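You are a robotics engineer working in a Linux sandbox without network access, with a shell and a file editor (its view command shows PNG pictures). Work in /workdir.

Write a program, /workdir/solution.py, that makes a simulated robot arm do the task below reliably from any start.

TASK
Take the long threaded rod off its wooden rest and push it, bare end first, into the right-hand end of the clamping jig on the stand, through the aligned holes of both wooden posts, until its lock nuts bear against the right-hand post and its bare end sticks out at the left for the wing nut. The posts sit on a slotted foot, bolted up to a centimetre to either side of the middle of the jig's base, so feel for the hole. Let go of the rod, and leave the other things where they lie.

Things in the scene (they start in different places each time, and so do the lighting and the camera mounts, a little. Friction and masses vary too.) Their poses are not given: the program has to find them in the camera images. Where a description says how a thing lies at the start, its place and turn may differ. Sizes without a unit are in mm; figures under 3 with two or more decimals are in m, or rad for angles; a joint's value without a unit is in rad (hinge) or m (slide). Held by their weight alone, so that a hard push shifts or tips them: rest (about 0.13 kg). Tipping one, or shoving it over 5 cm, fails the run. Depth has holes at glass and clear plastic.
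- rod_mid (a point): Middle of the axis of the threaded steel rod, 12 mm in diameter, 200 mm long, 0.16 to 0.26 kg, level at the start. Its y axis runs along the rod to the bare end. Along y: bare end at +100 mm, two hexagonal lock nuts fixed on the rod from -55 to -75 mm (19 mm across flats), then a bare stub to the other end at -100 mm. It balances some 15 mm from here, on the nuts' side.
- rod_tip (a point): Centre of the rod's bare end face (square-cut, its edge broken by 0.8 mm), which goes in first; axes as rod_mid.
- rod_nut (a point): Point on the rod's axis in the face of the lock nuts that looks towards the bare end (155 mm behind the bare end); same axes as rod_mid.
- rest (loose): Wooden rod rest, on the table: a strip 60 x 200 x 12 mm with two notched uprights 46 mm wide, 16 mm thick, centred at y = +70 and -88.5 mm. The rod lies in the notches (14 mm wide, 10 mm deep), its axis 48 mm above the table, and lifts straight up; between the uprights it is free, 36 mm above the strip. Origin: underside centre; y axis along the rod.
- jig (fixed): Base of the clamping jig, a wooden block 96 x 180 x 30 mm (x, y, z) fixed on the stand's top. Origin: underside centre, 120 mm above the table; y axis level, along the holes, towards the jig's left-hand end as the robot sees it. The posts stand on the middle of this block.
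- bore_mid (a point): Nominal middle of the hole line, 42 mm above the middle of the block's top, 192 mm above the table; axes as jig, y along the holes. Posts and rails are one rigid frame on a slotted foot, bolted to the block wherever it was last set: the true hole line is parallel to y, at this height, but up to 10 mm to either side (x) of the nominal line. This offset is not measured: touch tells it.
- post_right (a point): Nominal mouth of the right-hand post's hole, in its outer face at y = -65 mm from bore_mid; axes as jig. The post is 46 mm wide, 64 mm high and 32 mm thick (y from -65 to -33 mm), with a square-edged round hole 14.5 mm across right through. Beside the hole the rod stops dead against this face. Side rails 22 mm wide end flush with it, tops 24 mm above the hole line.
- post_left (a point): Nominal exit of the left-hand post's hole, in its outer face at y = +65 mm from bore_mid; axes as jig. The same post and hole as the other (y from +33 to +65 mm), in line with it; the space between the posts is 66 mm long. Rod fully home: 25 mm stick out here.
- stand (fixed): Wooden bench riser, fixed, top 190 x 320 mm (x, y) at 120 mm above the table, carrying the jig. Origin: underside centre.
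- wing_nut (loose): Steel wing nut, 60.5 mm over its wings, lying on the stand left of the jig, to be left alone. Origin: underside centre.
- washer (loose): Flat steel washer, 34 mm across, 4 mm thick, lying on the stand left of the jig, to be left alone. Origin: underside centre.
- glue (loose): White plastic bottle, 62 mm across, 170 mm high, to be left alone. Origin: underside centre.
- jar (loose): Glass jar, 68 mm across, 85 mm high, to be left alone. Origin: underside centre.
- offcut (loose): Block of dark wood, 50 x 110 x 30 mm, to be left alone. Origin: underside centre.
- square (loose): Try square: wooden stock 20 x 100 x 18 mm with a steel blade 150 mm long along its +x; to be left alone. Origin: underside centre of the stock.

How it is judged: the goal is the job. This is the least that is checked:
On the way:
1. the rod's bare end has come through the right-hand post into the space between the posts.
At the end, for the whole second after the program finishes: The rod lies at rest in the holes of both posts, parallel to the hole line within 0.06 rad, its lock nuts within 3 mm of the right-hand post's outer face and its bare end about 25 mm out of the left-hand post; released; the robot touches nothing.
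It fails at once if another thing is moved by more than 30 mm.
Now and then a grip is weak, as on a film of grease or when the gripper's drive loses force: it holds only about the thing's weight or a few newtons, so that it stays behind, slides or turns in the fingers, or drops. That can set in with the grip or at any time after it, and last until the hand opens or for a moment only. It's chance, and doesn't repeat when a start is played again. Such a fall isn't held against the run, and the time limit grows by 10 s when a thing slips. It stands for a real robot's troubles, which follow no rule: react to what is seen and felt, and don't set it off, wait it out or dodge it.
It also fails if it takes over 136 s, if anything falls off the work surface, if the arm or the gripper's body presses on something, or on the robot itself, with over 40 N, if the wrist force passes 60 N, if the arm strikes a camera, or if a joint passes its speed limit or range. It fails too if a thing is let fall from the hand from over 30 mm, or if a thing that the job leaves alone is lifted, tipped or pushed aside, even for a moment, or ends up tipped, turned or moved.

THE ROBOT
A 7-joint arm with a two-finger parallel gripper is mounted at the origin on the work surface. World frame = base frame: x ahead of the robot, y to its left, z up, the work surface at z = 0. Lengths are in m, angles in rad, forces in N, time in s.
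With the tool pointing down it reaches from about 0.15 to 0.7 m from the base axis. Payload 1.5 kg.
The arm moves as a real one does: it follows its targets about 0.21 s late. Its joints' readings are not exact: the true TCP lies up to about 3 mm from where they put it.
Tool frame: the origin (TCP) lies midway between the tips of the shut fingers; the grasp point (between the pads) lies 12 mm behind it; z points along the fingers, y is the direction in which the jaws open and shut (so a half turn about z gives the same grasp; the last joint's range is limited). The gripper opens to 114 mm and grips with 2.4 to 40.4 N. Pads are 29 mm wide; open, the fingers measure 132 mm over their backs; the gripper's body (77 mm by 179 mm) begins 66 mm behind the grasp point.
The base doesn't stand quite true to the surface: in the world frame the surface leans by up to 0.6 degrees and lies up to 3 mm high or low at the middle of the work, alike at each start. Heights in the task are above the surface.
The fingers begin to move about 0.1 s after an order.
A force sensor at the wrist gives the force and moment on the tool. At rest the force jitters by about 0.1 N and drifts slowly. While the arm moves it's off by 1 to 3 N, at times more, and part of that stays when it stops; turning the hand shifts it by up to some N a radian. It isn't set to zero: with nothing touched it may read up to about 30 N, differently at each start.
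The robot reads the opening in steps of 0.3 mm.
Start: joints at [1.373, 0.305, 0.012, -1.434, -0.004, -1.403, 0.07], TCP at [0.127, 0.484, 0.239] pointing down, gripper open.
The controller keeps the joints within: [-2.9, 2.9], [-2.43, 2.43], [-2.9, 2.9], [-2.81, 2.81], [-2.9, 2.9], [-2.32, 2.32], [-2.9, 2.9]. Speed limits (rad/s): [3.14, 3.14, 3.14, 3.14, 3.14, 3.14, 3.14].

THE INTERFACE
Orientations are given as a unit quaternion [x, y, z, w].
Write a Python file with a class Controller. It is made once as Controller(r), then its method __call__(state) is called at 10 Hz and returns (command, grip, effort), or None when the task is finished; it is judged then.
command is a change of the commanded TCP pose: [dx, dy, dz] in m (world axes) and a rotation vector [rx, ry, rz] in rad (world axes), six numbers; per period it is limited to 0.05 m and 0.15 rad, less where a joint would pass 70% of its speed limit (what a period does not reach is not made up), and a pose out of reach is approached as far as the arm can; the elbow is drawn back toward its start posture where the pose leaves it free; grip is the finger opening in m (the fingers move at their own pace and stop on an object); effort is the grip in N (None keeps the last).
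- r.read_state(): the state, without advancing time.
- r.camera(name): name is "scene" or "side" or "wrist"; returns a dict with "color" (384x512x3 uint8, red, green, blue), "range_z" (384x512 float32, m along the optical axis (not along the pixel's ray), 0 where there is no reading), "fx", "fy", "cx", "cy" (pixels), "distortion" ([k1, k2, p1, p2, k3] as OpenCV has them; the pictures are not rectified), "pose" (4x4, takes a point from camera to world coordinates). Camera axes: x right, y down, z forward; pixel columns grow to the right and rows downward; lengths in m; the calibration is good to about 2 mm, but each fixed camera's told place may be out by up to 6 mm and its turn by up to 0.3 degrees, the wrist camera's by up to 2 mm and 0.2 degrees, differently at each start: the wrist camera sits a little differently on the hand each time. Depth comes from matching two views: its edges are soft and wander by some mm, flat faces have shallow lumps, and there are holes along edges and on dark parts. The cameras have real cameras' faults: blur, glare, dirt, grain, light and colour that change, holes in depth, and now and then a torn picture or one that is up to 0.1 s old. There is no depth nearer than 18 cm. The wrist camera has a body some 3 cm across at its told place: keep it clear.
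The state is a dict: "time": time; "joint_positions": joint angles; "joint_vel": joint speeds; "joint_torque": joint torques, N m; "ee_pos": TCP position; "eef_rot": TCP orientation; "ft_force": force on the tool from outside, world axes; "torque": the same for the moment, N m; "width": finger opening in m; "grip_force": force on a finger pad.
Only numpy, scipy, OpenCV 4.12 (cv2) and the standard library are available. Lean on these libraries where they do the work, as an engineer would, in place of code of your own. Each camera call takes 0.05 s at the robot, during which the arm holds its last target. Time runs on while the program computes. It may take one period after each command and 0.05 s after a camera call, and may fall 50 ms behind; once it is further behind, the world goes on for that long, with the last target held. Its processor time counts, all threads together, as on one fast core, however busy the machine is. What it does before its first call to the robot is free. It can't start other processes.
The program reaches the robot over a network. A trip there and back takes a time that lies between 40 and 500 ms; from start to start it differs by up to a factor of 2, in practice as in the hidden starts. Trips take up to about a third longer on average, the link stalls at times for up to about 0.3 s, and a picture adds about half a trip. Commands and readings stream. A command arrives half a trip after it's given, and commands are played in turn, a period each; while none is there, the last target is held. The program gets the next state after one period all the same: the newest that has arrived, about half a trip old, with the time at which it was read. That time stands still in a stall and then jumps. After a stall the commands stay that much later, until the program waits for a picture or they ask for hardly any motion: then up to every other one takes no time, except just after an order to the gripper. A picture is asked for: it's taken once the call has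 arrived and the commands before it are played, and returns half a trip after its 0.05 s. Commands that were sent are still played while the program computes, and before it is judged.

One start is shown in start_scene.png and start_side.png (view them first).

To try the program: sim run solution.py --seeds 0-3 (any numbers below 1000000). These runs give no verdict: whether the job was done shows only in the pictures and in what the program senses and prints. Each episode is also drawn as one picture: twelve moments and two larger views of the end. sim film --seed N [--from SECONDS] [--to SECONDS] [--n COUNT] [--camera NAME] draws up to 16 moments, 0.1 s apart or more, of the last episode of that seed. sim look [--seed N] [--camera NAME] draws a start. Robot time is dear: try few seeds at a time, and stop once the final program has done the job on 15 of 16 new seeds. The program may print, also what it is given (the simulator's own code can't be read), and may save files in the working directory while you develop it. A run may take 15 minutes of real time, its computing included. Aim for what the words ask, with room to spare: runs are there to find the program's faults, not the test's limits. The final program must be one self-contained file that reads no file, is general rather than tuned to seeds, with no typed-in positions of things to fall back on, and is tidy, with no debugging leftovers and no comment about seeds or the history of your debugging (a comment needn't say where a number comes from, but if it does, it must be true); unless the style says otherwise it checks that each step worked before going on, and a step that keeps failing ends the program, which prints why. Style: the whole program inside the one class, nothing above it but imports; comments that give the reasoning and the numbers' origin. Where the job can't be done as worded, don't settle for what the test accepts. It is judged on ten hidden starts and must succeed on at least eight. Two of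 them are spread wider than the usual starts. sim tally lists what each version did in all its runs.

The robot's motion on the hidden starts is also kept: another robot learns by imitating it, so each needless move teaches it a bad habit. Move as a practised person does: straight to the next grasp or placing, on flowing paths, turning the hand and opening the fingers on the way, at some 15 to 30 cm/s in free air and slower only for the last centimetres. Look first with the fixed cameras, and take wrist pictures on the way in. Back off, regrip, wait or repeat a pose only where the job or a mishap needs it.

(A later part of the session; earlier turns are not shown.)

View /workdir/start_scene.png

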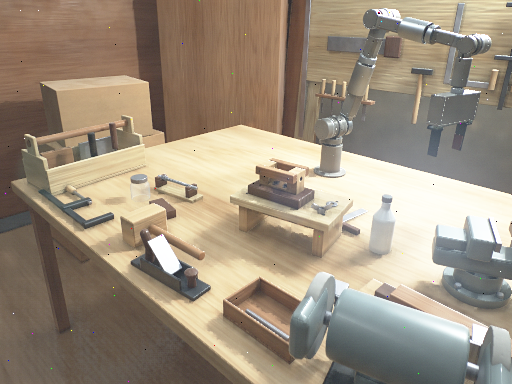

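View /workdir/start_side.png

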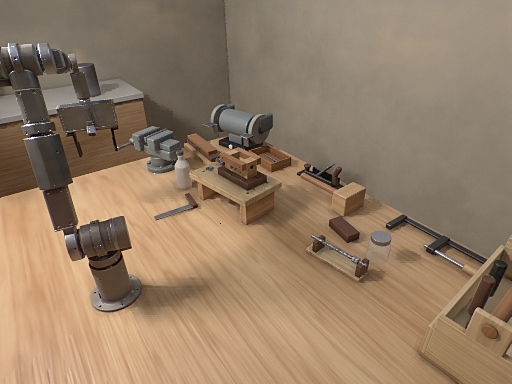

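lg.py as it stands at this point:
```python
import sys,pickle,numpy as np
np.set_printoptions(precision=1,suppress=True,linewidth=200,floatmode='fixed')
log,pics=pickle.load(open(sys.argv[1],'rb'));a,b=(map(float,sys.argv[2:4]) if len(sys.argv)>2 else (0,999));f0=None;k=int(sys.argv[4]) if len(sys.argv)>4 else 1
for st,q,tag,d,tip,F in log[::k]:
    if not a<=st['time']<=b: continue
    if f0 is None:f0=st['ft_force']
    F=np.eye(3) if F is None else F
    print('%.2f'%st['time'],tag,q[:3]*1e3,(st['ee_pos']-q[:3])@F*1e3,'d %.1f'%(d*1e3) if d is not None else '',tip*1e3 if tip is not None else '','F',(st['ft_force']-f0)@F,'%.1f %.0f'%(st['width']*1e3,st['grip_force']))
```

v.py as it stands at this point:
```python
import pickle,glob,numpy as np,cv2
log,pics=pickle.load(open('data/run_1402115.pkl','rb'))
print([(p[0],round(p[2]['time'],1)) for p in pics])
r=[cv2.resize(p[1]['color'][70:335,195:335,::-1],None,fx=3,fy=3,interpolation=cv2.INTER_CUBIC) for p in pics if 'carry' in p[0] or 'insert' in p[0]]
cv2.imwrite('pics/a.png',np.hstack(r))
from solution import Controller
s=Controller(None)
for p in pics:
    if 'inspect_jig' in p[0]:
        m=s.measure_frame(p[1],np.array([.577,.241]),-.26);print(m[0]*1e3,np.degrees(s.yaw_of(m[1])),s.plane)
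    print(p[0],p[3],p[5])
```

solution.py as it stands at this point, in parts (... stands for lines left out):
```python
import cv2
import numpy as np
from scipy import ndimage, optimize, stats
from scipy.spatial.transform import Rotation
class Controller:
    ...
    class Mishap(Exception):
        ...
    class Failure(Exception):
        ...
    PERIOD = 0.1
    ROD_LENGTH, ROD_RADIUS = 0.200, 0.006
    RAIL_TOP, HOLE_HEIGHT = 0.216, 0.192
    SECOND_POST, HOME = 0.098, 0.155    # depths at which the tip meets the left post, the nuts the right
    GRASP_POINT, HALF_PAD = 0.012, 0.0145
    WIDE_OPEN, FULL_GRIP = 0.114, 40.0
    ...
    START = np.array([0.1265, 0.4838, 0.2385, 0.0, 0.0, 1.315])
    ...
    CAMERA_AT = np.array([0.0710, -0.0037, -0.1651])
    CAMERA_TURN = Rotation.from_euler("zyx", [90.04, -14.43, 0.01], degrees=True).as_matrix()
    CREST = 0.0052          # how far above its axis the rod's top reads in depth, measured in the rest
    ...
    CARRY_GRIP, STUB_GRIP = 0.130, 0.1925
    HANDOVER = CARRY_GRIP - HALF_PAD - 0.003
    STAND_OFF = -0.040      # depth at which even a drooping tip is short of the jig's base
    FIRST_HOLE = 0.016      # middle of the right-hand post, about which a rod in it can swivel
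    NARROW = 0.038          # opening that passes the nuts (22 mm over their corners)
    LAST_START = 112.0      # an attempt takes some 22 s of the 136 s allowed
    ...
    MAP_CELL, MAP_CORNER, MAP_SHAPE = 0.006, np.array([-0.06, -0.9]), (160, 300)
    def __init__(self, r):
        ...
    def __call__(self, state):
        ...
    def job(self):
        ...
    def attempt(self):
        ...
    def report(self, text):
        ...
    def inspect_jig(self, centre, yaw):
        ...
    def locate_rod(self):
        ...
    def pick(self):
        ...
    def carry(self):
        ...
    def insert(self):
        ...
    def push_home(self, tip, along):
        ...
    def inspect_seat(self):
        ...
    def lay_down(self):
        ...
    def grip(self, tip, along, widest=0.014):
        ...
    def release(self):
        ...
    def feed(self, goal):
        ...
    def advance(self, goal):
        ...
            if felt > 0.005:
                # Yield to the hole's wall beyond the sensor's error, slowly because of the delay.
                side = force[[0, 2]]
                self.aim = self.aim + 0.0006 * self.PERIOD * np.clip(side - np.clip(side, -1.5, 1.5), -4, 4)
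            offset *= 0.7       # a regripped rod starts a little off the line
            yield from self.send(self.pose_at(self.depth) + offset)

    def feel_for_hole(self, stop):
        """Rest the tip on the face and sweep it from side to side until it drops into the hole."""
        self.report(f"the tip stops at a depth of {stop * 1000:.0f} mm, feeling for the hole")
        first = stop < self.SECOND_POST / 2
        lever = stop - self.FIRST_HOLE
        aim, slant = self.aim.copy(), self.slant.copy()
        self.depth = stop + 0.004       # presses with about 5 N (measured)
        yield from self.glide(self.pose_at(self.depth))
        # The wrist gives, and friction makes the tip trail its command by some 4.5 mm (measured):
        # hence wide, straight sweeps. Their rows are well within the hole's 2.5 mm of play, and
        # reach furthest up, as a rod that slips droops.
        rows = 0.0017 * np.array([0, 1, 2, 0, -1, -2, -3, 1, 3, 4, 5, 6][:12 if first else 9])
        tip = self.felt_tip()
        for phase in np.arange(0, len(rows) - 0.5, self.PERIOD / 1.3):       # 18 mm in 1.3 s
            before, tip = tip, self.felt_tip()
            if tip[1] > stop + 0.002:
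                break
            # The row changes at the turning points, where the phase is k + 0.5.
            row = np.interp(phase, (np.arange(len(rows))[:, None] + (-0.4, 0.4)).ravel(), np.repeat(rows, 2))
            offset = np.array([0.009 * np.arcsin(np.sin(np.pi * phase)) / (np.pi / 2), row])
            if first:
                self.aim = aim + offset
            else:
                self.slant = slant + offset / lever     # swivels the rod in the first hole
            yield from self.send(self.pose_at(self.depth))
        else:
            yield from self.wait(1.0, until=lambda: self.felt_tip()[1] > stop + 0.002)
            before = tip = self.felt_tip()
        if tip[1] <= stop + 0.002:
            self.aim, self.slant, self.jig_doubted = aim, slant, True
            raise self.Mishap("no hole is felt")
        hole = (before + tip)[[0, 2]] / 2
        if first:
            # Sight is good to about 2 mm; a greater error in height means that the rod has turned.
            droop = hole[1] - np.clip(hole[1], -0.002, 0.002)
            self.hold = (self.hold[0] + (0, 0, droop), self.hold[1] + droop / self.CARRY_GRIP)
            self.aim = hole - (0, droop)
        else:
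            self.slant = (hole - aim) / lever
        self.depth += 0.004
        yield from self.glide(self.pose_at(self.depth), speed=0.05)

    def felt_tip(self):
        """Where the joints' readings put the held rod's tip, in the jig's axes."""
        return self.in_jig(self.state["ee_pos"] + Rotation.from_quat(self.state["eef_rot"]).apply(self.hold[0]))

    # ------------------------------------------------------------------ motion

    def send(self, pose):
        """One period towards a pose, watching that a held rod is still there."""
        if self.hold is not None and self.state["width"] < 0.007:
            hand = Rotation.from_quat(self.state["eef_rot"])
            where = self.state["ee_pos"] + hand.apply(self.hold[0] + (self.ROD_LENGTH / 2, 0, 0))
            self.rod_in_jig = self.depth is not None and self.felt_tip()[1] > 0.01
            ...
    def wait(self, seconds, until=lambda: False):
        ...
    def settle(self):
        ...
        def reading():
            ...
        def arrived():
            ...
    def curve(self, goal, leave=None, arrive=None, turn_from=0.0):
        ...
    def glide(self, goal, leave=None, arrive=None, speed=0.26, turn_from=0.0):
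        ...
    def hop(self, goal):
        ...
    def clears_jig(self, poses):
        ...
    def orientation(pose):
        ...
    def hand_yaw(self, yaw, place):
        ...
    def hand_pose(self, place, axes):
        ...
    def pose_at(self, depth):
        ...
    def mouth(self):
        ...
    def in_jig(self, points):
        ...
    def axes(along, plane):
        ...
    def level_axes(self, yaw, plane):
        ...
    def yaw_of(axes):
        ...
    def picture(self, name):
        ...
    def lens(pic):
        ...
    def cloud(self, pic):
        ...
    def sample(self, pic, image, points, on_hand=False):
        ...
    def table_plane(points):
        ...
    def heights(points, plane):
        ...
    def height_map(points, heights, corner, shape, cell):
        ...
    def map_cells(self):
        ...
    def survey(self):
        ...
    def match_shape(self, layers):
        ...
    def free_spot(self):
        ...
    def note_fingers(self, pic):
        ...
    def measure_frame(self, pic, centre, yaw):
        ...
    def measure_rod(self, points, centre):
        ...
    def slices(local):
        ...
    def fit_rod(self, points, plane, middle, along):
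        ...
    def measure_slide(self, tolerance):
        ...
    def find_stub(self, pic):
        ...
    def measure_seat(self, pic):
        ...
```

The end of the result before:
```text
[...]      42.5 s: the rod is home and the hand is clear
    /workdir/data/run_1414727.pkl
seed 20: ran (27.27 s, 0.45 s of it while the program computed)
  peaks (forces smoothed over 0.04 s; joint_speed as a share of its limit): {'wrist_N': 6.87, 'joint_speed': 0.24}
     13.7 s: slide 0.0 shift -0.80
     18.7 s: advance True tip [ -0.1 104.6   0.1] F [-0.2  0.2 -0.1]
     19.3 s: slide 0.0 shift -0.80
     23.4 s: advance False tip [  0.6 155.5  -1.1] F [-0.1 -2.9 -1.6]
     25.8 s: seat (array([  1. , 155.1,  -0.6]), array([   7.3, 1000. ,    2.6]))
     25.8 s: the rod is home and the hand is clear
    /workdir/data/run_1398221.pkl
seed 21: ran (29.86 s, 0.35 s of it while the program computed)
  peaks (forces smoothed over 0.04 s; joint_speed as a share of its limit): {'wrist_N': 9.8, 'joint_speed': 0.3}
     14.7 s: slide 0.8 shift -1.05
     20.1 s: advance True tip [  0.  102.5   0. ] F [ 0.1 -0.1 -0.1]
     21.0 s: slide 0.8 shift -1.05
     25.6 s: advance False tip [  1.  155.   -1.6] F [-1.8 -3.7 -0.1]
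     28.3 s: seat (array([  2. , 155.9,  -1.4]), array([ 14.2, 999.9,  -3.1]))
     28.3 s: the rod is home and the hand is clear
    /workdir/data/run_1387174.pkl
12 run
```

```bash
cd /workdir; cat > v.py <<'E'
import pickle,glob,numpy as np,cv2
from scipy.spatial.transform import Rotation as Rot
np.set_printoptions(precision=1,suppress=True,linewidth=200)
r=[]
for f in sorted(glob.glob('data/run_*')):
    log,pics=pickle.load(open(f,'rb'))
    h=[p for p in pics if 'carry' in p[0] or 'insert' in p[0]]
    i=[k for k,l in enumerate(log) if l[4] is not None][0];F=log[i][5]
    R0=Rot.from_quat(log[i][0]['eef_rot'])
    print(f,h[0][3][0]*1e3,'%.1f'%(h[0][3][1]*1e3),'end',h[1][3][0]*1e3,'%.1f'%(h[1][3][1]*1e3),'Fz',np.array([l[0]['ft_force'][2]-log[i-3][0]['ft_force'][2] for l in log[i:i+10]]),'pitch',np.array([(R0.inv()*Rot.from_quat(l[0]['eef_rot'])).as_rotvec()[1]*1e3 for l in log[i:i+10:2]]),'minG',min(l[0]['grip_force'] for l in log[i:i+60]).__round__(1),np.unique([round(l[0]['width']*1e3,1) for l in log[i:i+60]]))
    r.append(cv2.resize(h[0][1]['color'][80:230,230:300,::-1],None,fx=4,fy=4,interpolation=cv2.INTER_CUBIC))
cv2.imwrite('pics/a.png',np.vstack([np.hstack(r[:6]),np.hstack(r[6:])]))
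E
python3 v.py;python3 lg.py data/run_1414727.pkl 15.5 33 3 | cut -d' ' -f1,3- | sed 's/\[[^]]*\]//'
```

View /workdir/pics/a.png

```text
data/run_1380742.pkl [-129.8   -0.   -12. ] -0.4 end [-129.8   -0.   -12. ] -0.4 Fz [ 2.   2.8  5.1  7.9  9.1  9.1  8.8  7.8  1.5 -2.7] pitch [0.  0.7 1.7 1.8 0.9] minG 40.0 [11.2]
data/run_1387174.pkl [-129.9   -0.   -11.7] 0.6 end [-129.9   -0.   -11.7] 0.6 Fz [ 2.   3.7  5.   6.8  7.8  9.  10.   8.7  4.1 -2.9] pitch [ 0.  -0.2 -0.2 -0.2 -0.5] minG 40.0 [11.2]
data/run_1387921.pkl [-129.8   -0.   -11.8] 0.3 end [-129.8   -0.   -11.8] 0.3 Fz [ 1.5  2.6  5.5  7.5  9.   9.5  9.4  8.7  5.4 -1. ] pitch [0.  0.3 0.8 0.9 0.7] minG 40.0 [11.2]
data/run_1389160.pkl [-129.6    0.   -11.4] 0.8 end [-129.6    0.   -11.4] 0.8 Fz [ 2.1  2.2  3.6  4.7  6.1  6.7  7.5  7.8  7.4 -1.7] pitch [ 0.  -0.4 -0.3 -0.5 -0.9] minG 40.0 [11.2]
data/run_1392547.pkl [-129.8   -0.   -11.5] 1.0 end [-129.8   -0.   -11.5] 1.0 Fz [ 1.5  4.1  6.4  7.8  9.2 10.3  7.7  0.1 -4.  -3.7] pitch [ 0.  -0.1 -0.2 -0.4 -9. ] minG 40.0 [11.2]
data/run_1398221.pkl [-129.9   -0.   -12.7] -0.7 end [-129.9   -0.   -12.7] -0.7 Fz [ 3.4  6.4  6.7  6.8  6.7  6.6  3.  -3.2 -3.5 -3.1] pitch [ 0.   0.8  0.8  0.7 -0.1] minG 40.0 [11.2]
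data/run_1398349.pkl [-129.9   -0.   -11.7] 0.3 end [-129.9    0.   -10. ] 13.2 Fz [ 0.5  1.8  2.6  1.9  1.8  1.8  1.9 -0.1 -2.6 -2.9] pitch [ 0.  -0.4 -0.6 -1.  -4. ] minG 18.7 [11.2 11.5]
data/run_1398936.pkl [-130.    -0.   -11.7] 0.0 end [-130.    -0.   -11.7] 0.0 Fz [ 1.4  2.   3.9  4.9  7.   8.1  6.8 -2.1 -3.1 -1.9] pitch [  0.   -0.6  -0.9  -1.  -11.3] minG 40.0 [11.2]
data/run_1404760.pkl [-129.8   -0.   -12.4] 0.1 end [-129.8   -0.   -12.4] 0.1 Fz [ 3.8  7.4  7.4  7.6  7.4  7.4  7.3  6.1  0.5 -3.2] pitch [0.  0.7 0.7 0.7 0.3] minG 40.0 [11.2]
data/run_1410187.pkl [-130.    -0.   -11.6] -0.0 end [-130.    -0.   -11.6] -0.0 Fz [0.6 1.5 3.2 3.5 4.7 6.6 7.  7.7 8.2 2.2] pitch [ 0.  -0.6 -0.6 -0.7 -1. ] minG 40.0 [11.2]
data/run_1410268.pkl [-130.1   -0.   -11.5] -0.2 end [-130.1   -0.   -11.5] -0.2 Fz [ 1.   1.5  3.   4.1  4.9  5.8  5.9  2.5 -2.5 -2.5] pitch [  0.   -0.3  -0.4  -0.8 -19.9] minG 40.0 [11.2]
data/run_1414727.pkl [-129.9   -0.   -11.6] 0.4 end [-129.9    0.    -1.9] 74.5 Fz [ 1.4  2.7  2.   1.9  2.   2.   1.8 -0.7 -3.  -2.4] pitch [ 0.  -0.3 -0.6 -1.  -8.2] minG 18.0 [11.2 11.5]
15.62  [  0.3 -13.9   0.5] d 15.0 [ 0.3  1.2 -0.6] F [0.0 0.0 0.0] 11.2 40
15.93  [-0.1 -5.7  0.7] d 5.3 [ 0.3  1.4 -0.8] F [-0.4 -4.8  0.5] 11.2 40
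16.19  [-1.6 -4.0  1.0] d 5.3 [ 0.5  1.5 -0.9] F [-0.7 -6.8  0.9] 11.2 40
16.52  [-5.8 -4.0  1.0] d 5.3 [ 0.5  1.4 -0.8] F [-0.4 -5.7  0.7] 11.2 40
16.84  [-8.4 -4.1 -0.5] d 5.3 [ 0.4  1.3 -0.5] F [-0.4 -3.4  0.1] 11.2 40
17.12  [-3.0 -4.0 -0.3] d 5.3 [0.8 1.4 0.3] F [-1.3 -3.7 -0.6] 11.2 40
17.42  [ 4.0 -4.0  0.1] d 5.3 [3.4 1.4 0.8] F [-1.8 -3.7 -0.6] 11.2 40
17.73  [ 8.2 -4.0  0.3] d 5.3 [3.4 1.4 1.0] F [-1.4 -3.8 -0.5] 11.2 40
18.04  [ 9.7 -4.0 -0.5] d 5.3 [2.6 1.4 0.8] F [ 0.2 -3.2 -0.7] 11.2 40
18.31  [ 5.8 -4.0 -1.6] d 5.3 [1.8 1.4 1.0] F [ 0.5 -3.3 -0.6] 11.2 40
18.64  [-2.9 -3.9 -1.0] d 5.3 [-2.8  1.4  1.7] F [ 1.0 -3.4 -0.4] 11.2 40
18.92  [-8.0 -3.9 -0.6] d 5.3 [-3.6  1.5  2.1] F [ 1.0 -2.9 -0.6] 11.2 40
19.23  [-12.0  -3.8   1.2] d 5.3 [-4.2  1.6  3.7] F [ 0.2 -4.1 -1.6] 11.2 40
19.51  [-9.4 -3.8  4.4] d 5.3 [-3.4  1.6  3.5] F [-1.2 -4.6 -1.1] 11.2 40
19.82  [-1.3 -3.7  4.6] d 5.3 [0.3 1.6 3.7] F [-2.0 -5.1 -0.0] 11.2 40
20.13  [ 5.5 -3.9  3.5] d 5.3 [3.0 1.5 2.5] F [-1.7 -4.8  0.5] 11.2 40
20.44  [ 9.5 -4.1  1.1] d 5.3 [3.6 1.3 0.2] F [-0.1 -5.1  1.2] 11.2 40
20.73  [10.6 -4.0  2.0] d 5.3 [ 3.2  1.3 -0.0] F [ 0.2 -5.1  0.8] 11.2 40
21.02  [ 3.2 -4.0  2.2] d 5.3 [ 0.3  1.4 -0.2] F [ 1.2 -4.5 -0.2] 11.2 40
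21.32  [-4.5 -4.0  1.6] d 5.3 [-3.3  1.3 -0.9] F [ 1.1 -4.7 -0.0] 11.2 40
21.63  [-8.6 -4.0  1.5] d 5.3 [-3.3  1.3 -1.0] F [ 0.7 -4.7 -0.0] 11.2 40
21.93  [-12.0  -4.0   2.3] d 5.3 [-2.7  1.4 -0.8] F [ 0.3 -4.9 -0.1] 11.2 40
22.23  [-6.4 -4.0  3.2] d 5.3 [-1.9  1.3 -1.1] F [-1.6 -4.8  0.0] 11.2 40
22.53  [ 1.6 -4.1  2.8] d 5.3 [ 1.9  1.3 -1.6] F [-1.7 -4.9 -0.0] 11.2 40
22.83  [ 7.0 -4.1  2.3] d 5.3 [ 3.1  1.3 -2.1] F [-1.5 -4.8 -0.0] 11.2 40
23.13  [ 9.8 -4.1  0.8] d 5.3 [ 2.4  1.3 -3.6] F [ 0.1 -5.0  1.2] 11.2 40
23.44  [ 8.1 -4.1  2.5] d 5.3 [ 2.0  1.3 -3.4] F [ 0.6 -4.9  1.0] 11.2 40
23.67  [ 1.1 -4.0  2.3] d 5.3 [-0.5  1.3 -3.6] F [ 0.9 -4.4 -0.2] 11.2 40
23.99  [-5.9 -4.0  1.4] d 5.3 [-3.4  1.3 -4.5] F [ 0.9 -4.5  0.0] 11.2 40
24.34  [-9.5 -4.0  1.8] d 5.3 [-3.0  1.3 -4.1] F [ 0.3 -4.7 -0.4] 11.2 40
24.64  [-10.6  -4.0  -3.0] d 5.3 [-2.6  1.4 -4.2] F [-0.1 -4.7 -0.3] 11.2 40
24.89  [-4.3 -4.0 -5.3] d 5.3 [-1.2  1.3 -4.6] F [-1.5 -4.9  0.1] 11.2 40
25.23  [ 3.6 -4.0 -3.2] d 5.3 [ 2.6  1.4 -2.5] F [-0.7 -4.6 -1.7] 11.2 40
25.54  [ 7.5 -3.9 -2.0] d 5.3 [ 2.6  1.4 -1.3] F [-0.5 -4.5 -2.4] 11.2 40
25.85  [ 9.4 -4.0 -1.7] d 5.3 [2.0 1.4 0.1] F [ 0.4 -4.4 -1.4] 11.2 40
26.12  [ 5.3 -4.0 -3.7] d 5.3 [0.8 1.4 0.5] F [ 0.8 -4.3 -1.2] 11.2 40
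26.41  [-2.4 -3.9 -2.9] d 5.3 [-2.7  1.5  1.4] F [ 0.9 -4.5 -1.0] 11.2 40
26.68  [-8.2 -3.8 -1.9] d 5.3 [-4.2  1.5  2.4] F [ 1.4 -4.0 -0.9] 11.2 40
27.02  [-12.6  -3.8   0.8] d 5.3 [-5.0  1.6  5.1] F [-0.1 -4.0 -1.6] 11.2 40
27.28  [-9.8 -3.7 -0.8] d 5.3 [-3.8  1.7  5.1] F [-1.1 -4.7 -1.0] 11.2 40
27.57  [-2.1 -3.6 -0.5] d 5.3 [-0.5  1.8  5.4] F [-1.3 -4.5 -0.2] 11.2 40
27.91  [ 4.7 -3.6  0.2] d 5.3 [2.1 1.8 6.1] F [-1.7 -4.6 -0.2] 11.2 40
28.23  [ 8.3 -3.6 -0.1] d 5.3 [1.8 1.8 5.8] F [-1.4 -4.6 -0.2] 11.2 40
28.54  [ 8.4 -3.6 -1.2] d 5.3 [0.8 1.8 6.0] F [ 0.6 -4.1 -0.6] 11.2 40
28.81  [ 3.0 -3.5 -1.6] d 5.3 [-0.1  1.8  6.2] F [ 1.1 -4.5 -0.6] 11.2 40
29.12  [-4.4 -3.5 -0.6] d 5.3 [-3.3  1.9  7.2] F [ 1.1 -4.0 -0.6] 11.2 40
29.44  [-8.7 -3.4  0.3] d 5.3 [-3.4  1.9  8.1] F [ 1.0 -3.7 -1.3] 11.2 40
29.74  [-12.0  -3.3   0.6] d 5.3 [-2.8  2.0  8.9] F [ 0.2 -3.9 -1.0] 11.2 40
30.04  [-6.1 -3.3 -0.6] d 5.3 [-1.6  2.1  8.7] F [-1.1 -4.3 -0.7] 11.2 40
30.34  [ 1.2 -3.1 -0.3] d 5.3 [1.1 2.3 9.1] F [-2.1 -4.2 -0.1] 11.2 40
30.64  [ 5.6 -3.0  0.1] d 5.3 [1.4 2.4 9.4] F [-2.2 -4.2 -0.3] 11.2 40
30.92  [ 8.8 -3.0 -0.2] d 5.3 [0.7 2.3 9.2] F [-1.1 -4.2  0.1] 11.2 40
31.23  [ 7.3 -3.0 -0.0] d 5.3 [-0.3  2.4  9.5] F [ 0.1 -3.5 -0.2] 11.2 40
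31.53  [ 4.7  4.9 -0.4] d 9.3 [-2.4 10.2  2.0] F [ 0.8  4.3 -1.8] 11.2 40
31.83  [0.3 2.5 4.4] d 9.3 [-4.4 10.0  1.8] F [ 4.5  3.0 -0.9] 11.2 40
32.14  [-3.3 -1.9  8.6] d 9.3 [-4.9  7.8  1.7] F [ 5.5  3.4 -0.7] 11.2 40
32.43  [-3.9 -7.6  8.0] d 13.8 [-4.8  6.6  3.6] F [ 4.9  2.5 -1.8] 11.2 40
32.72  [ -3.5 -23.9   2.1] d 30.3 [-4.4  6.6  2.4] F [ 4.0  1.1 -0.9] 11.2 40
```

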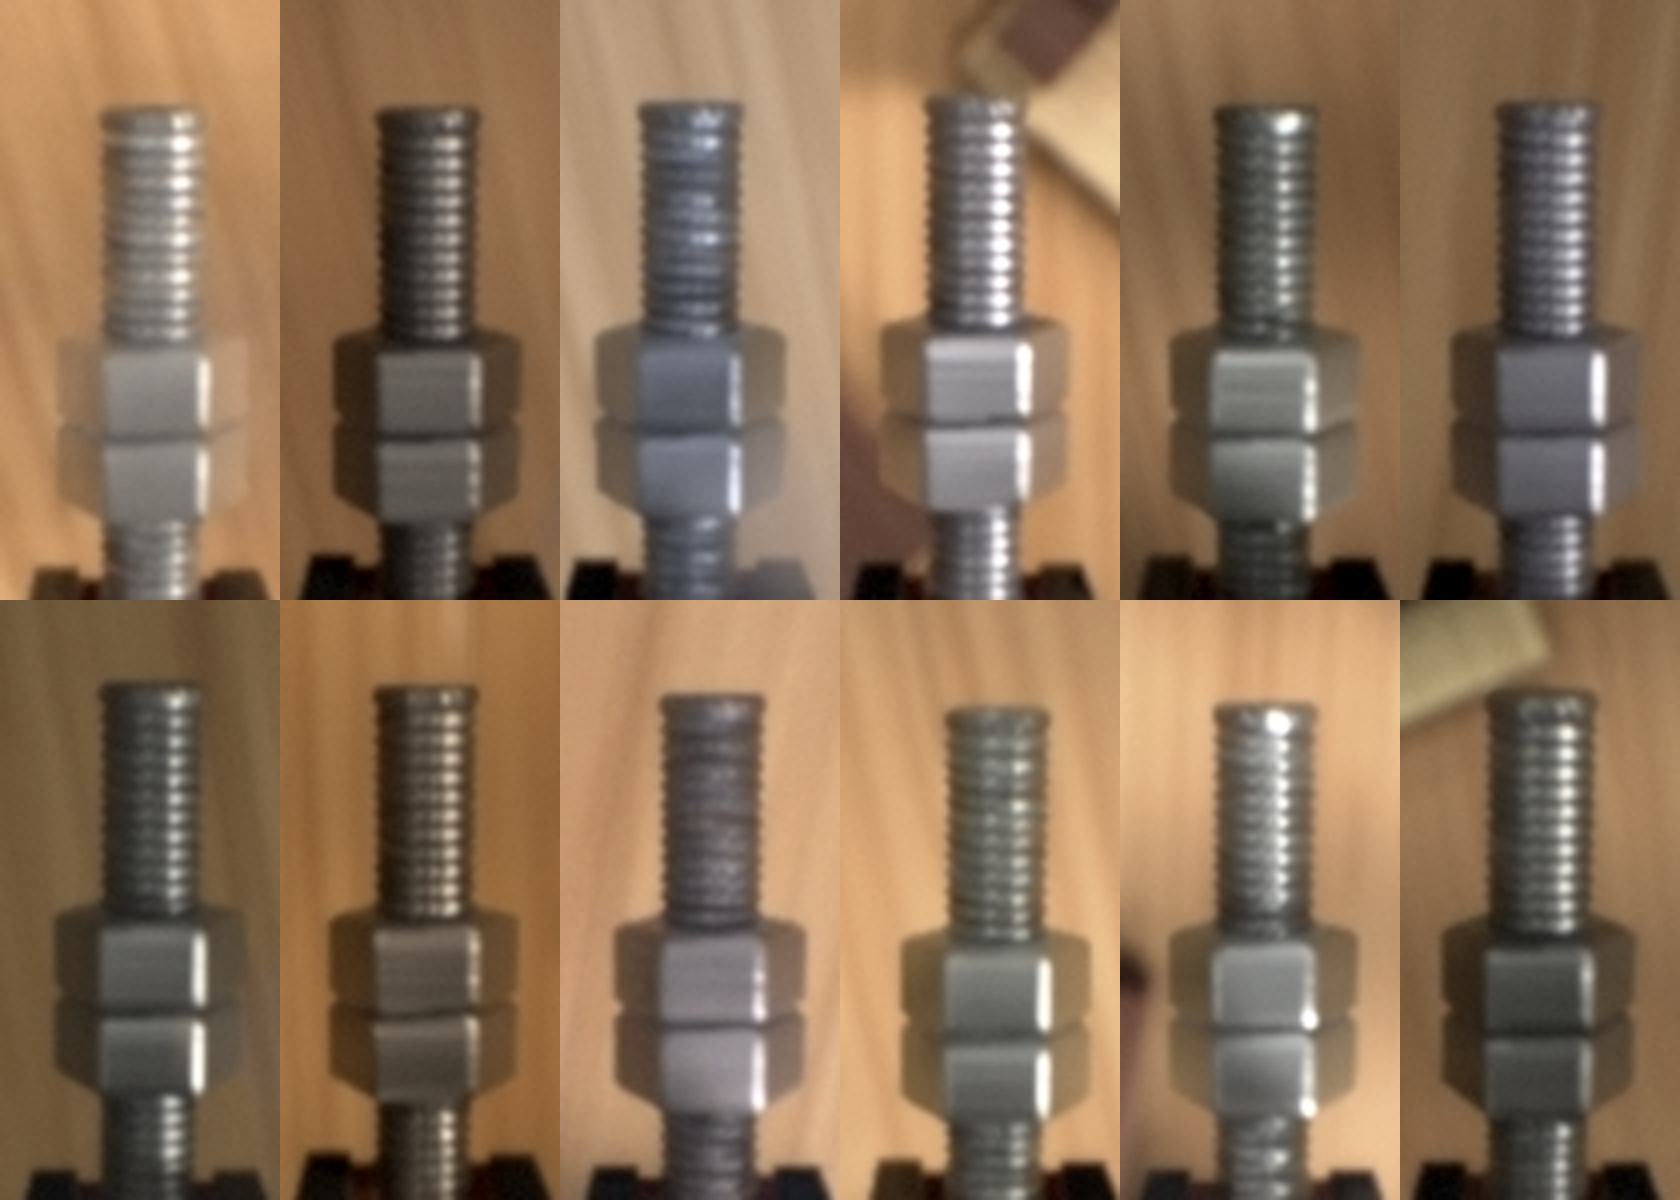

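```bash
cd /workdir; python3 - <<'E'
import pickle,numpy as np
np.set_printoptions(precision=2,suppress=True,linewidth=200)
for f in('1398349','1414727'):
    log,pics=pickle.load(open('/workdir/data/run_%s.pkl'%f,'rb'))
    i=[k for k,l in enumerate(log) if l[4] is not None][0]
    print(f,[(round(l[0]['time'],1),round(l[0]['grip_force'],1),round(l[0]['width']*1e3,1)) for l in log if l[4] is not None and abs(l[0]['grip_force']-40)>0.5])
    for l in log[i-2:i+26]:print('%.2f'%l[0]['time'],l[2],l[0]['ee_pos']*1e3,l[0]['ft_force']-log[i-3][0]['ft_force'],l[0]['torque']-log[i-3][0]['torque'],'%.1f %.1f'%(l[0]['grip_force'],l[0]['width']*1e3))
E
```

```text
1398349 [(11.8, 22.5, 11.5), (11.8, 18.9, 11.5), (11.9, 18.7, 11.5), (12.1, 18.7, 11.5), (12.2, 18.7, 11.5), (12.2, 18.7, 11.5), (12.3, 18.7, 11.5), (27.3, 40.7, 11.2)]
11.35 pick/grip/wait [ 494.74 -304.31   37.56] [-0.05 -0.31  0.3 ] [ 0. -0.  0.] 0.0 31.9
11.45 pick/grip/wait [ 494.79 -304.34   37.07] [ 0.11 -0.25  0.39] [0.   0.01 0.  ] 0.0 21.1
11.55 carry/glide [ 494.3  -304.28   36.8 ] [ 0.07 -0.07  0.52] [-0.03  0.02  0.01] 40.0 11.2
11.63 carry/glide [ 494.29 -304.3    36.79] [-0.06 -0.19  1.81] [-0.01  0.02  0.  ] 40.0 11.2
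11.77 carry/glide [ 494.27 -304.3    36.62] [ 0.15 -0.12  2.61] [-0.01  0.02  0.02] 22.5 11.5
11.83 carry/glide [ 494.27 -304.28   36.29] [-0.02 -0.11  1.9 ] [-0.01  0.    0.02] 18.9 11.5
11.95 carry/glide [ 494.26 -304.26   35.92] [ 0.01 -0.35  1.75] [-0.01  0.    0.02] 18.7 11.5
12.07 carry/glide [ 494.26 -304.24   35.64] [ 0.09 -0.28  1.84] [-0.01  0.    0.03] 18.7 11.5
12.16 carry/glide [ 494.26 -304.24   35.52] [-0.06 -0.12  1.89] [0.   0.01 0.03] 18.7 11.5
12.24 carry/glide [ 494.26 -304.24   35.52] [-0.01 -0.66 -0.08] [-0.03  0.02  0.02] 18.7 11.5
12.32 carry/glide [ 493.03 -303.19   36.89] [-0.17 -0.64 -2.61] [-0.03 -0.02 -0.01] 18.7 11.5
12.43 carry/glide [ 491.51 -301.36   44.07] [-0.87  0.86 -2.86] [-0.01  0.01 -0.  ] 40.0 11.2
12.54 carry/glide [ 493.61 -300.49   61.76] [-0.81 -1.37 -3.83] [-0.1   0.01 -0.01] 40.0 11.2
12.61 carry/glide [ 495.74 -296.89   73.68] [ 0.17 -1.04 -2.59] [-0.1   0.01 -0.01] 40.0 11.2
12.75 carry/glide [ 501.65 -283.27   98.08] [-0.31 -0.48 -2.62] [-0.08  0.02 -0.01] 40.0 11.2
12.85 carry/glide [ 507.38 -269.04  114.02] [ 0.63 -2.05 -2.51] [-0.06  0.01 -0.  ] 40.0 11.2
12.96 carry/glide [ 515.02 -249.93  129.29] [-0.59 -0.23 -1.69] [-0.05  0.   -0.02] 40.0 11.2
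13.04 carry/glide [ 521.4  -233.59  139.21] [-0.49 -1.12 -1.59] [-0.05  0.   -0.03] 40.0 11.2
13.13 carry/glide [ 528.75 -214.59  148.41] [-0.54 -0.9  -1.81] [-0.05  0.   -0.03] 40.0 11.2
13.26 carry/glide [ 539.07 -187.56  158.37] [ 0.51 -0.3  -0.79] [-0.04 -0.   -0.06] 40.0 11.2
13.36 carry/glide [ 547.48 -165.38  164.55] [ 0.21 -0.25 -2.01] [-0.04  0.   -0.07] 40.0 11.2
13.46 carry/glide [ 555.87 -142.79  170.17] [ 0.31 -0.02 -1.82] [-0.04  0.01 -0.09] 40.0 11.2
13.56 insert/feed/advance/advance [ 564.46 -120.07  176.34] [-0.15 -0.53 -1.51] [-0.03  0.01 -0.11] 40.0 11.2
14.37 insert/feed/advance/advance [590.68 -44.25 180.9 ] [-0.18 -0.98 -2.07] [-0.04  0.01 -0.16] 40.0 11.2
14.47 insert/feed/advance/advance [590.82 -44.08 180.7 ] [-0.06 -1.01 -2.13] [-0.04  0.01 -0.16] 40.0 11.2
14.54 insert/feed/advance/advance [590.86 -43.95 180.62] [ 0.04 -1.05 -2.09] [-0.04  0.01 -0.14] 40.0 11.2
14.62 insert/feed/advance/advance [590.92 -43.84 180.6 ] [-0.21 -0.69 -2.05] [-0.04  0.01 -0.15] 40.0 11.2
14.76 insert/feed/advance/advance [590.97 -43.49 180.59] [-0.17 -1.04 -2.32] [-0.03  0.01 -0.15] 40.0 11.2
1414727 [(11.3, 18.3, 11.5), (11.3, 18.0, 11.5), (11.5, 18.0, 11.5), (11.6, 18.0, 11.5), (11.7, 18.0, 11.5), (11.8, 18.0, 11.5), (11.9, 18.0, 11.5), (11.9, 18.0, 11.5), (38.2, 16.8, 11.5), (38.3, 3.5, 11.8), (38.4, 3.4, 11.8), (38.5, 3.4, 11.8), (38.6, 3.4, 11.8), (38.7, 3.4, 11.8), (38.8, 3.5, 11.8), (38.9, 3.4, 11.8), (39.0, 3.3, 11.8), (39.1, 3.4, 11.8), (39.2, 3.4, 11.8), (39.3, 3.4, 11.8), (39.4, 3.4, 11.8), (39.5, 3.4, 11.8), (39.6, 3.4, 11.8), (39.7, 3.4, 11.8), (39.8, 3.4, 11.8), (39.9, 3.4, 11.8), (40.0, 3.4, 11.8), (40.1, 3.4, 11.8), (40.2, 3.5, 11.8), (40.3, 3.4, 11.8)]
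10.88 pick/grip/wait [ 557.01 -332.4    35.92] [ 0.01 -0.26 -0.02] [ 0.   -0.01  0.  ] 0.0 25.0
10.98 pick/grip/wait [ 556.91 -332.47   35.6 ] [ 0.58 -0.36 -0.14] [-0.03  0.12 -0.  ] 1.0 13.8
11.07 carry/glide [ 556.55 -332.44   35.53] [ 0.02 -0.33  1.36] [0.01 0.   0.02] 40.0 11.2
11.18 carry/glide [ 556.54 -332.41   35.48] [-0.01 -0.34  2.66] [-0.    0.01  0.02] 40.0 11.2
11.28 carry/glide [ 556.53 -332.43   35.07] [ 0.05 -0.47  2.01] [-0.02 -0.    0.03] 18.3 11.5
11.33 carry/glide [ 556.53 -332.42   34.88] [ 0.01 -0.25  1.85] [-0.   -0.    0.02] 18.0 11.5
11.47 carry/glide [ 556.52 -332.39   34.42] [-0.   -0.41  1.96] [ 0.   -0.01  0.02] 18.0 11.5
11.57 carry/glide [ 556.51 -332.4    34.22] [ 0.02 -0.36  1.97] [-0.   -0.01  0.03] 18.0 11.5
11.68 carry/glide [ 556.5  -332.39   34.09] [ 0.06 -0.22  1.82] [ 0.   -0.    0.04] 18.0 11.5
11.75 carry/glide [ 556.53 -332.37   34.16] [ 0.23 -0.72 -0.68] [-0.05 -0.02  0.02] 18.0 11.5
11.88 carry/glide [ 553.47 -329.85   39.67] [-0.33 -0.34 -2.96] [ 0.   -0.01 -0.  ] 18.0 11.5
11.92 carry/glide [ 553.38 -329.6    43.46] [-0.27 -0.08 -2.44] [ 0.   -0.   -0.01] 18.0 11.5
12.07 carry/glide [ 552.96 -327.3    71.39] [-0.64 -0.36 -2.23] [-0.09 -0.02 -0.  ] 40.0 11.2
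12.18 carry/glide [ 551.45 -319.72   92.21] [-0.2  -1.42 -2.74] [-0.06  0.   -0.01] 40.0 11.2
12.27 carry/glide [ 551.07 -308.96  111.2 ] [-0.2  -0.42 -1.44] [ 0.01 -0.01 -0.01] 40.0 11.2
12.36 carry/glide [ 551.66 -298.17  123.12] [-0.19  0.25 -2.03] [ 0.   -0.01 -0.01] 40.0 11.2
12.45 carry/glide [ 548.49 -286.15  133.89] [-0.2  -0.21 -1.18] [-0.02 -0.01 -0.01] 40.0 11.2
12.57 carry/glide [ 541.88 -266.71  149.67] [ 0.63 -1.21 -1.5 ] [-0.1  -0.04 -0.01] 40.0 11.2
12.68 carry/glide [ 537.41 -241.78  161.05] [-0.35 -1.06 -1.82] [-0.03 -0.05 -0.04] 40.0 11.2
12.78 insert/feed/advance/advance [ 532.43 -218.18  169.21] [-0.18 -0.43 -1.63] [-0.04 -0.06 -0.05] 40.0 11.2
13.53 insert/feed/advance/advance [ 514.72 -131.6   180.8 ] [-0.27 -0.33 -1.52] [-0.07 -0.09 -0.11] 40.0 11.2
13.64 insert/feed/advance/advance [ 514.62 -131.6   180.58] [-0.37 -0.32 -1.55] [-0.06 -0.09 -0.11] 40.0 11.2
13.70 insert/feed/advance/advance [ 514.59 -131.68  180.52] [-0.45 -0.33 -1.49] [-0.06 -0.08 -0.12] 40.0 11.2
13.84 insert/feed/advance/advance [ 514.58 -131.68  180.46] [-0.46 -0.41 -1.65] [-0.06 -0.09 -0.11] 40.0 11.2
13.88 insert/feed/advance/advance [ 514.58 -131.71  180.47] [-0.43 -0.32 -1.67] [-0.06 -0.1  -0.11] 40.0 11.2
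14.04 insert/feed/advance/advance [ 514.42 -131.36  180.57] [-0.39 -0.38 -1.61] [-0.07 -0.08 -0.11] 40.0 11.2
14.07 insert/feed/advance/advance [ 514.44 -131.06  180.6 ] [-0.34 -0.29 -1.55] [-0.06 -0.08 -0.12] 40.0 11.2
14.17 insert/feed/advance/advance [ 514.7  -129.74  180.58] [-0.3  -0.46 -1.72] [-0.08 -0.09 -0.12] 40.0 11.2
```

```bash
cd /workdir; python3 - <<'E'
s=open('solution.py').read()
a=s.index("    def feel_for_hole");b=s.index("    def felt_tip")
s=s[:a]+'''    def feel_for_hole(self, stop):
        """Rest the tip on the face and slide it about until it drops into the hole."""
        self.report(f"the tip stops at a depth of {stop * 1000:.0f} mm, feeling for the hole")
        first = stop < self.SECOND_POST / 2
        lever = stop - self.FIRST_HOLE
        aim, slant = self.aim.copy(), self.slant.copy()
        self.depth = stop + 0.004       # presses with about 5 N (measured)
        yield from self.glide(self.pose_at(self.depth))
        tip = self.felt_tip()
        for offset in self.search_path(first):
            before, tip = tip, self.felt_tip()
            if tip[1] > stop + 0.0025:
                break
            if first:
                self.aim = aim + offset
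            else:
                self.slant = slant + offset / lever     # swivels the rod in the first hole
            yield from self.send(self.pose_at(self.depth))
        else:
            self.aim, self.slant, self.jig_doubted = aim, slant, True
            raise self.Mishap("no hole is felt")
        hole = (before + tip)[[0, 2]] / 2
        if first:
            # Sight is good to about 1 mm; a greater error in height means that the rod has turned.
            droop = hole[1] - np.clip(hole[1], -0.001, 0.001)
            self.hold = (self.hold[0] + (0, 0, droop), self.hold[1] + droop / self.CARRY_GRIP)
            self.aim = hole - (0, droop)
        else:
            self.slant = (hole - aim) / lever
        self.depth += 0.004
        yield from self.glide(self.pose_at(self.depth), speed=0.05)

    def search_path(self, first):
        """Offsets (across, up) of the tip, one per period. The wrist gives, and friction makes the
        tip trail its command by some 4.5 mm (measured), so the strokes are long and straight."""
        if first:
            # The likeliest cause is a rod that has drooped in a weak grip: go straight up and back,
            # steering against the sideways drift that the pressure causes.
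            line, across = self.aim[0], 0.0
            for up in np.r_[np.arange(0, 0.023, 0.0005), np.arange(0.023, 0, -0.001)]:
                across = np.clip(across + 0.08 * (line - self.felt_tip()[0]), -0.004, 0.004)
                yield np.array([across, up])
        # Then sweep from side to side, 18 mm in 1.3 s, in rows well within the hole's 2.5 mm of play.
        rows = 0.0017 * np.array([0, -1, -2, -3, 0, 1, 2, 3, 4])
        row_ends = (np.arange(len(rows))[:, None] + (-0.4, 0.4)).ravel()
        for phase in np.arange(0, len(rows), self.PERIOD / 1.3):
            yield np.array([0.018 / np.pi * np.arcsin(np.sin(np.pi * phase)), np.interp(phase, row_ends, np.repeat(rows, 2))])

'''+s[b:]
open('solution.py','w').write(s)
E
cat > inj.py <<'E'
class Mid(Base):
    plan={1386055:0.004,1388721:0.016,1402115:0.009,1392340:(-0.003,0,0.002)}
    def __init__(s,r):
        super().__init__(r); s.done=False
    def carry(s):
        if not s.done:
            s.done=True;s.mode=s.plan[int(s.pics[0][1]['pose'][0,3]*1e6)]; print('MODE',s.mode)
            if isinstance(s.mode,float): s.hold=(s.hold[0]-(0,0,s.mode),s.hold[1]-s.mode/0.13)
            else: s.seen_mouth=s.seen_mouth+s.jig_axes@s.mode
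        yield from super().carry()
E
python3 mk.py inj.py; sim run dev.py --seeds 0,1,4,5 | grep -v -e drawn -e printed
```

```text
seed 0: ran (34.83 s, 0.65 s of it while the program computed)
  peaks (forces smoothed over 0.04 s; joint_speed as a share of its limit): {'wrist_N': 11.39, 'joint_speed': 0.26}
    MODE 0.004
     14.6 s: slide -1.2 shift -1.30
     17.2 s: advance False tip [ 0.4  1.7 -0.9] F [-0.1 -7.6  0.9]
     17.2 s: the tip stops at a depth of 2 mm, feeling for the hole
     24.6 s: advance True tip [ -1.3 102.3   1.6] F [ 2.9 -1.5  6.7]
     25.5 s: slide -1.6 shift -1.30
     30.8 s: advance False tip [ -1.3 157.7   2.7] F [ 1.3 -5.8  0.2]
     33.2 s: seat (array([  2. , 155.2,  -0.3]), array([ 14.3, 999.9,   4.9]))
     33.2 s: the rod is home and the hand is clear
    /workdir/data/run_1386055.pkl
seed 1: ran (32.58 s, 0.31 s of it while the program computed)
  peaks (forces smoothed over 0.04 s; joint_speed as a share of its limit): {'wrist_N': 9.77, 'joint_speed': 0.23}
    MODE 0.016
     13.1 s: slide -1.6 shift 0.65
     15.5 s: advance False tip [-0.2  1.9 -0.2] F [ 0.2 -6.5  0.3]
     15.5 s: the tip stops at a depth of 2 mm, feeling for the hole
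     23.5 s: advance True tip [ -0.6 103.5   1. ] F [ 0.2 -0.7  0. ]
     24.2 s: slide 0.0 shift 0.65
     28.6 s: advance False tip [  0.2 155.7  -0.1] F [ 0.6 -4.  -2. ]
     31.1 s: seat (array([  0.9, 155.5,   0.2]), array([  6.3, 999.9,   8.3]))
     31.1 s: the rod is home and the hand is clear
    /workdir/data/run_1388721.pkl
seed 4: ran (36.45 s, 0.29 s of it while the program computed)
  peaks (forces smoothed over 0.04 s; joint_speed as a share of its limit): {'wrist_N': 9.9, 'joint_speed': 0.32}
    MODE 0.009
     15.8 s: slide -1.2 shift -0.75
     18.3 s: advance False tip [ 0.9  1.7 -1. ] F [ 0.2 -4.4  0.5]
     18.3 s: the tip stops at a depth of 2 mm, feeling for the hole
     26.7 s: advance True tip [ -1.6 103.6   0.6] F [ 1.6 -1.8  1.5]
     27.6 s: slide -0.8 shift -0.75
     32.1 s: advance False tip [ -1.5 153.4  -1.1] F [-0.2 -4.7 -0.5]
     34.9 s: seat (array([  1.6, 155.4,  -2.1]), array([ 11.7, 999.9,  -8.2]))
     34.9 s: the rod is home and the hand is clear
    /workdir/data/run_1402115.pkl
seed 5: ran (30.17 s, 0.47 s of it while the program computed)
  peaks (forces smoothed over 0.04 s; joint_speed as a share of its limit): {'wrist_N': 8.55, 'joint_speed': 0.4}
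    MODE (-0.003, 0, 0.002)
     15.6 s: slide 1.6 shift -1.25
     20.9 s: advance True tip [  1.4 101.8  -0.3] F [ 5.  -1.4 -2.9]
     21.7 s: slide 1.6 shift -1.25
     25.8 s: advance False tip [  2.9 151.   -2.5] F [-0.8 -2.7 -0.9]
     28.6 s: seat (array([ -8.7, 154.8,   3.7]), array([-62.5, 997.5,  33.4]))
     28.6 s: the rod is home and the hand is clear
    /workdir/data/run_1392340.pkl
4 run
```

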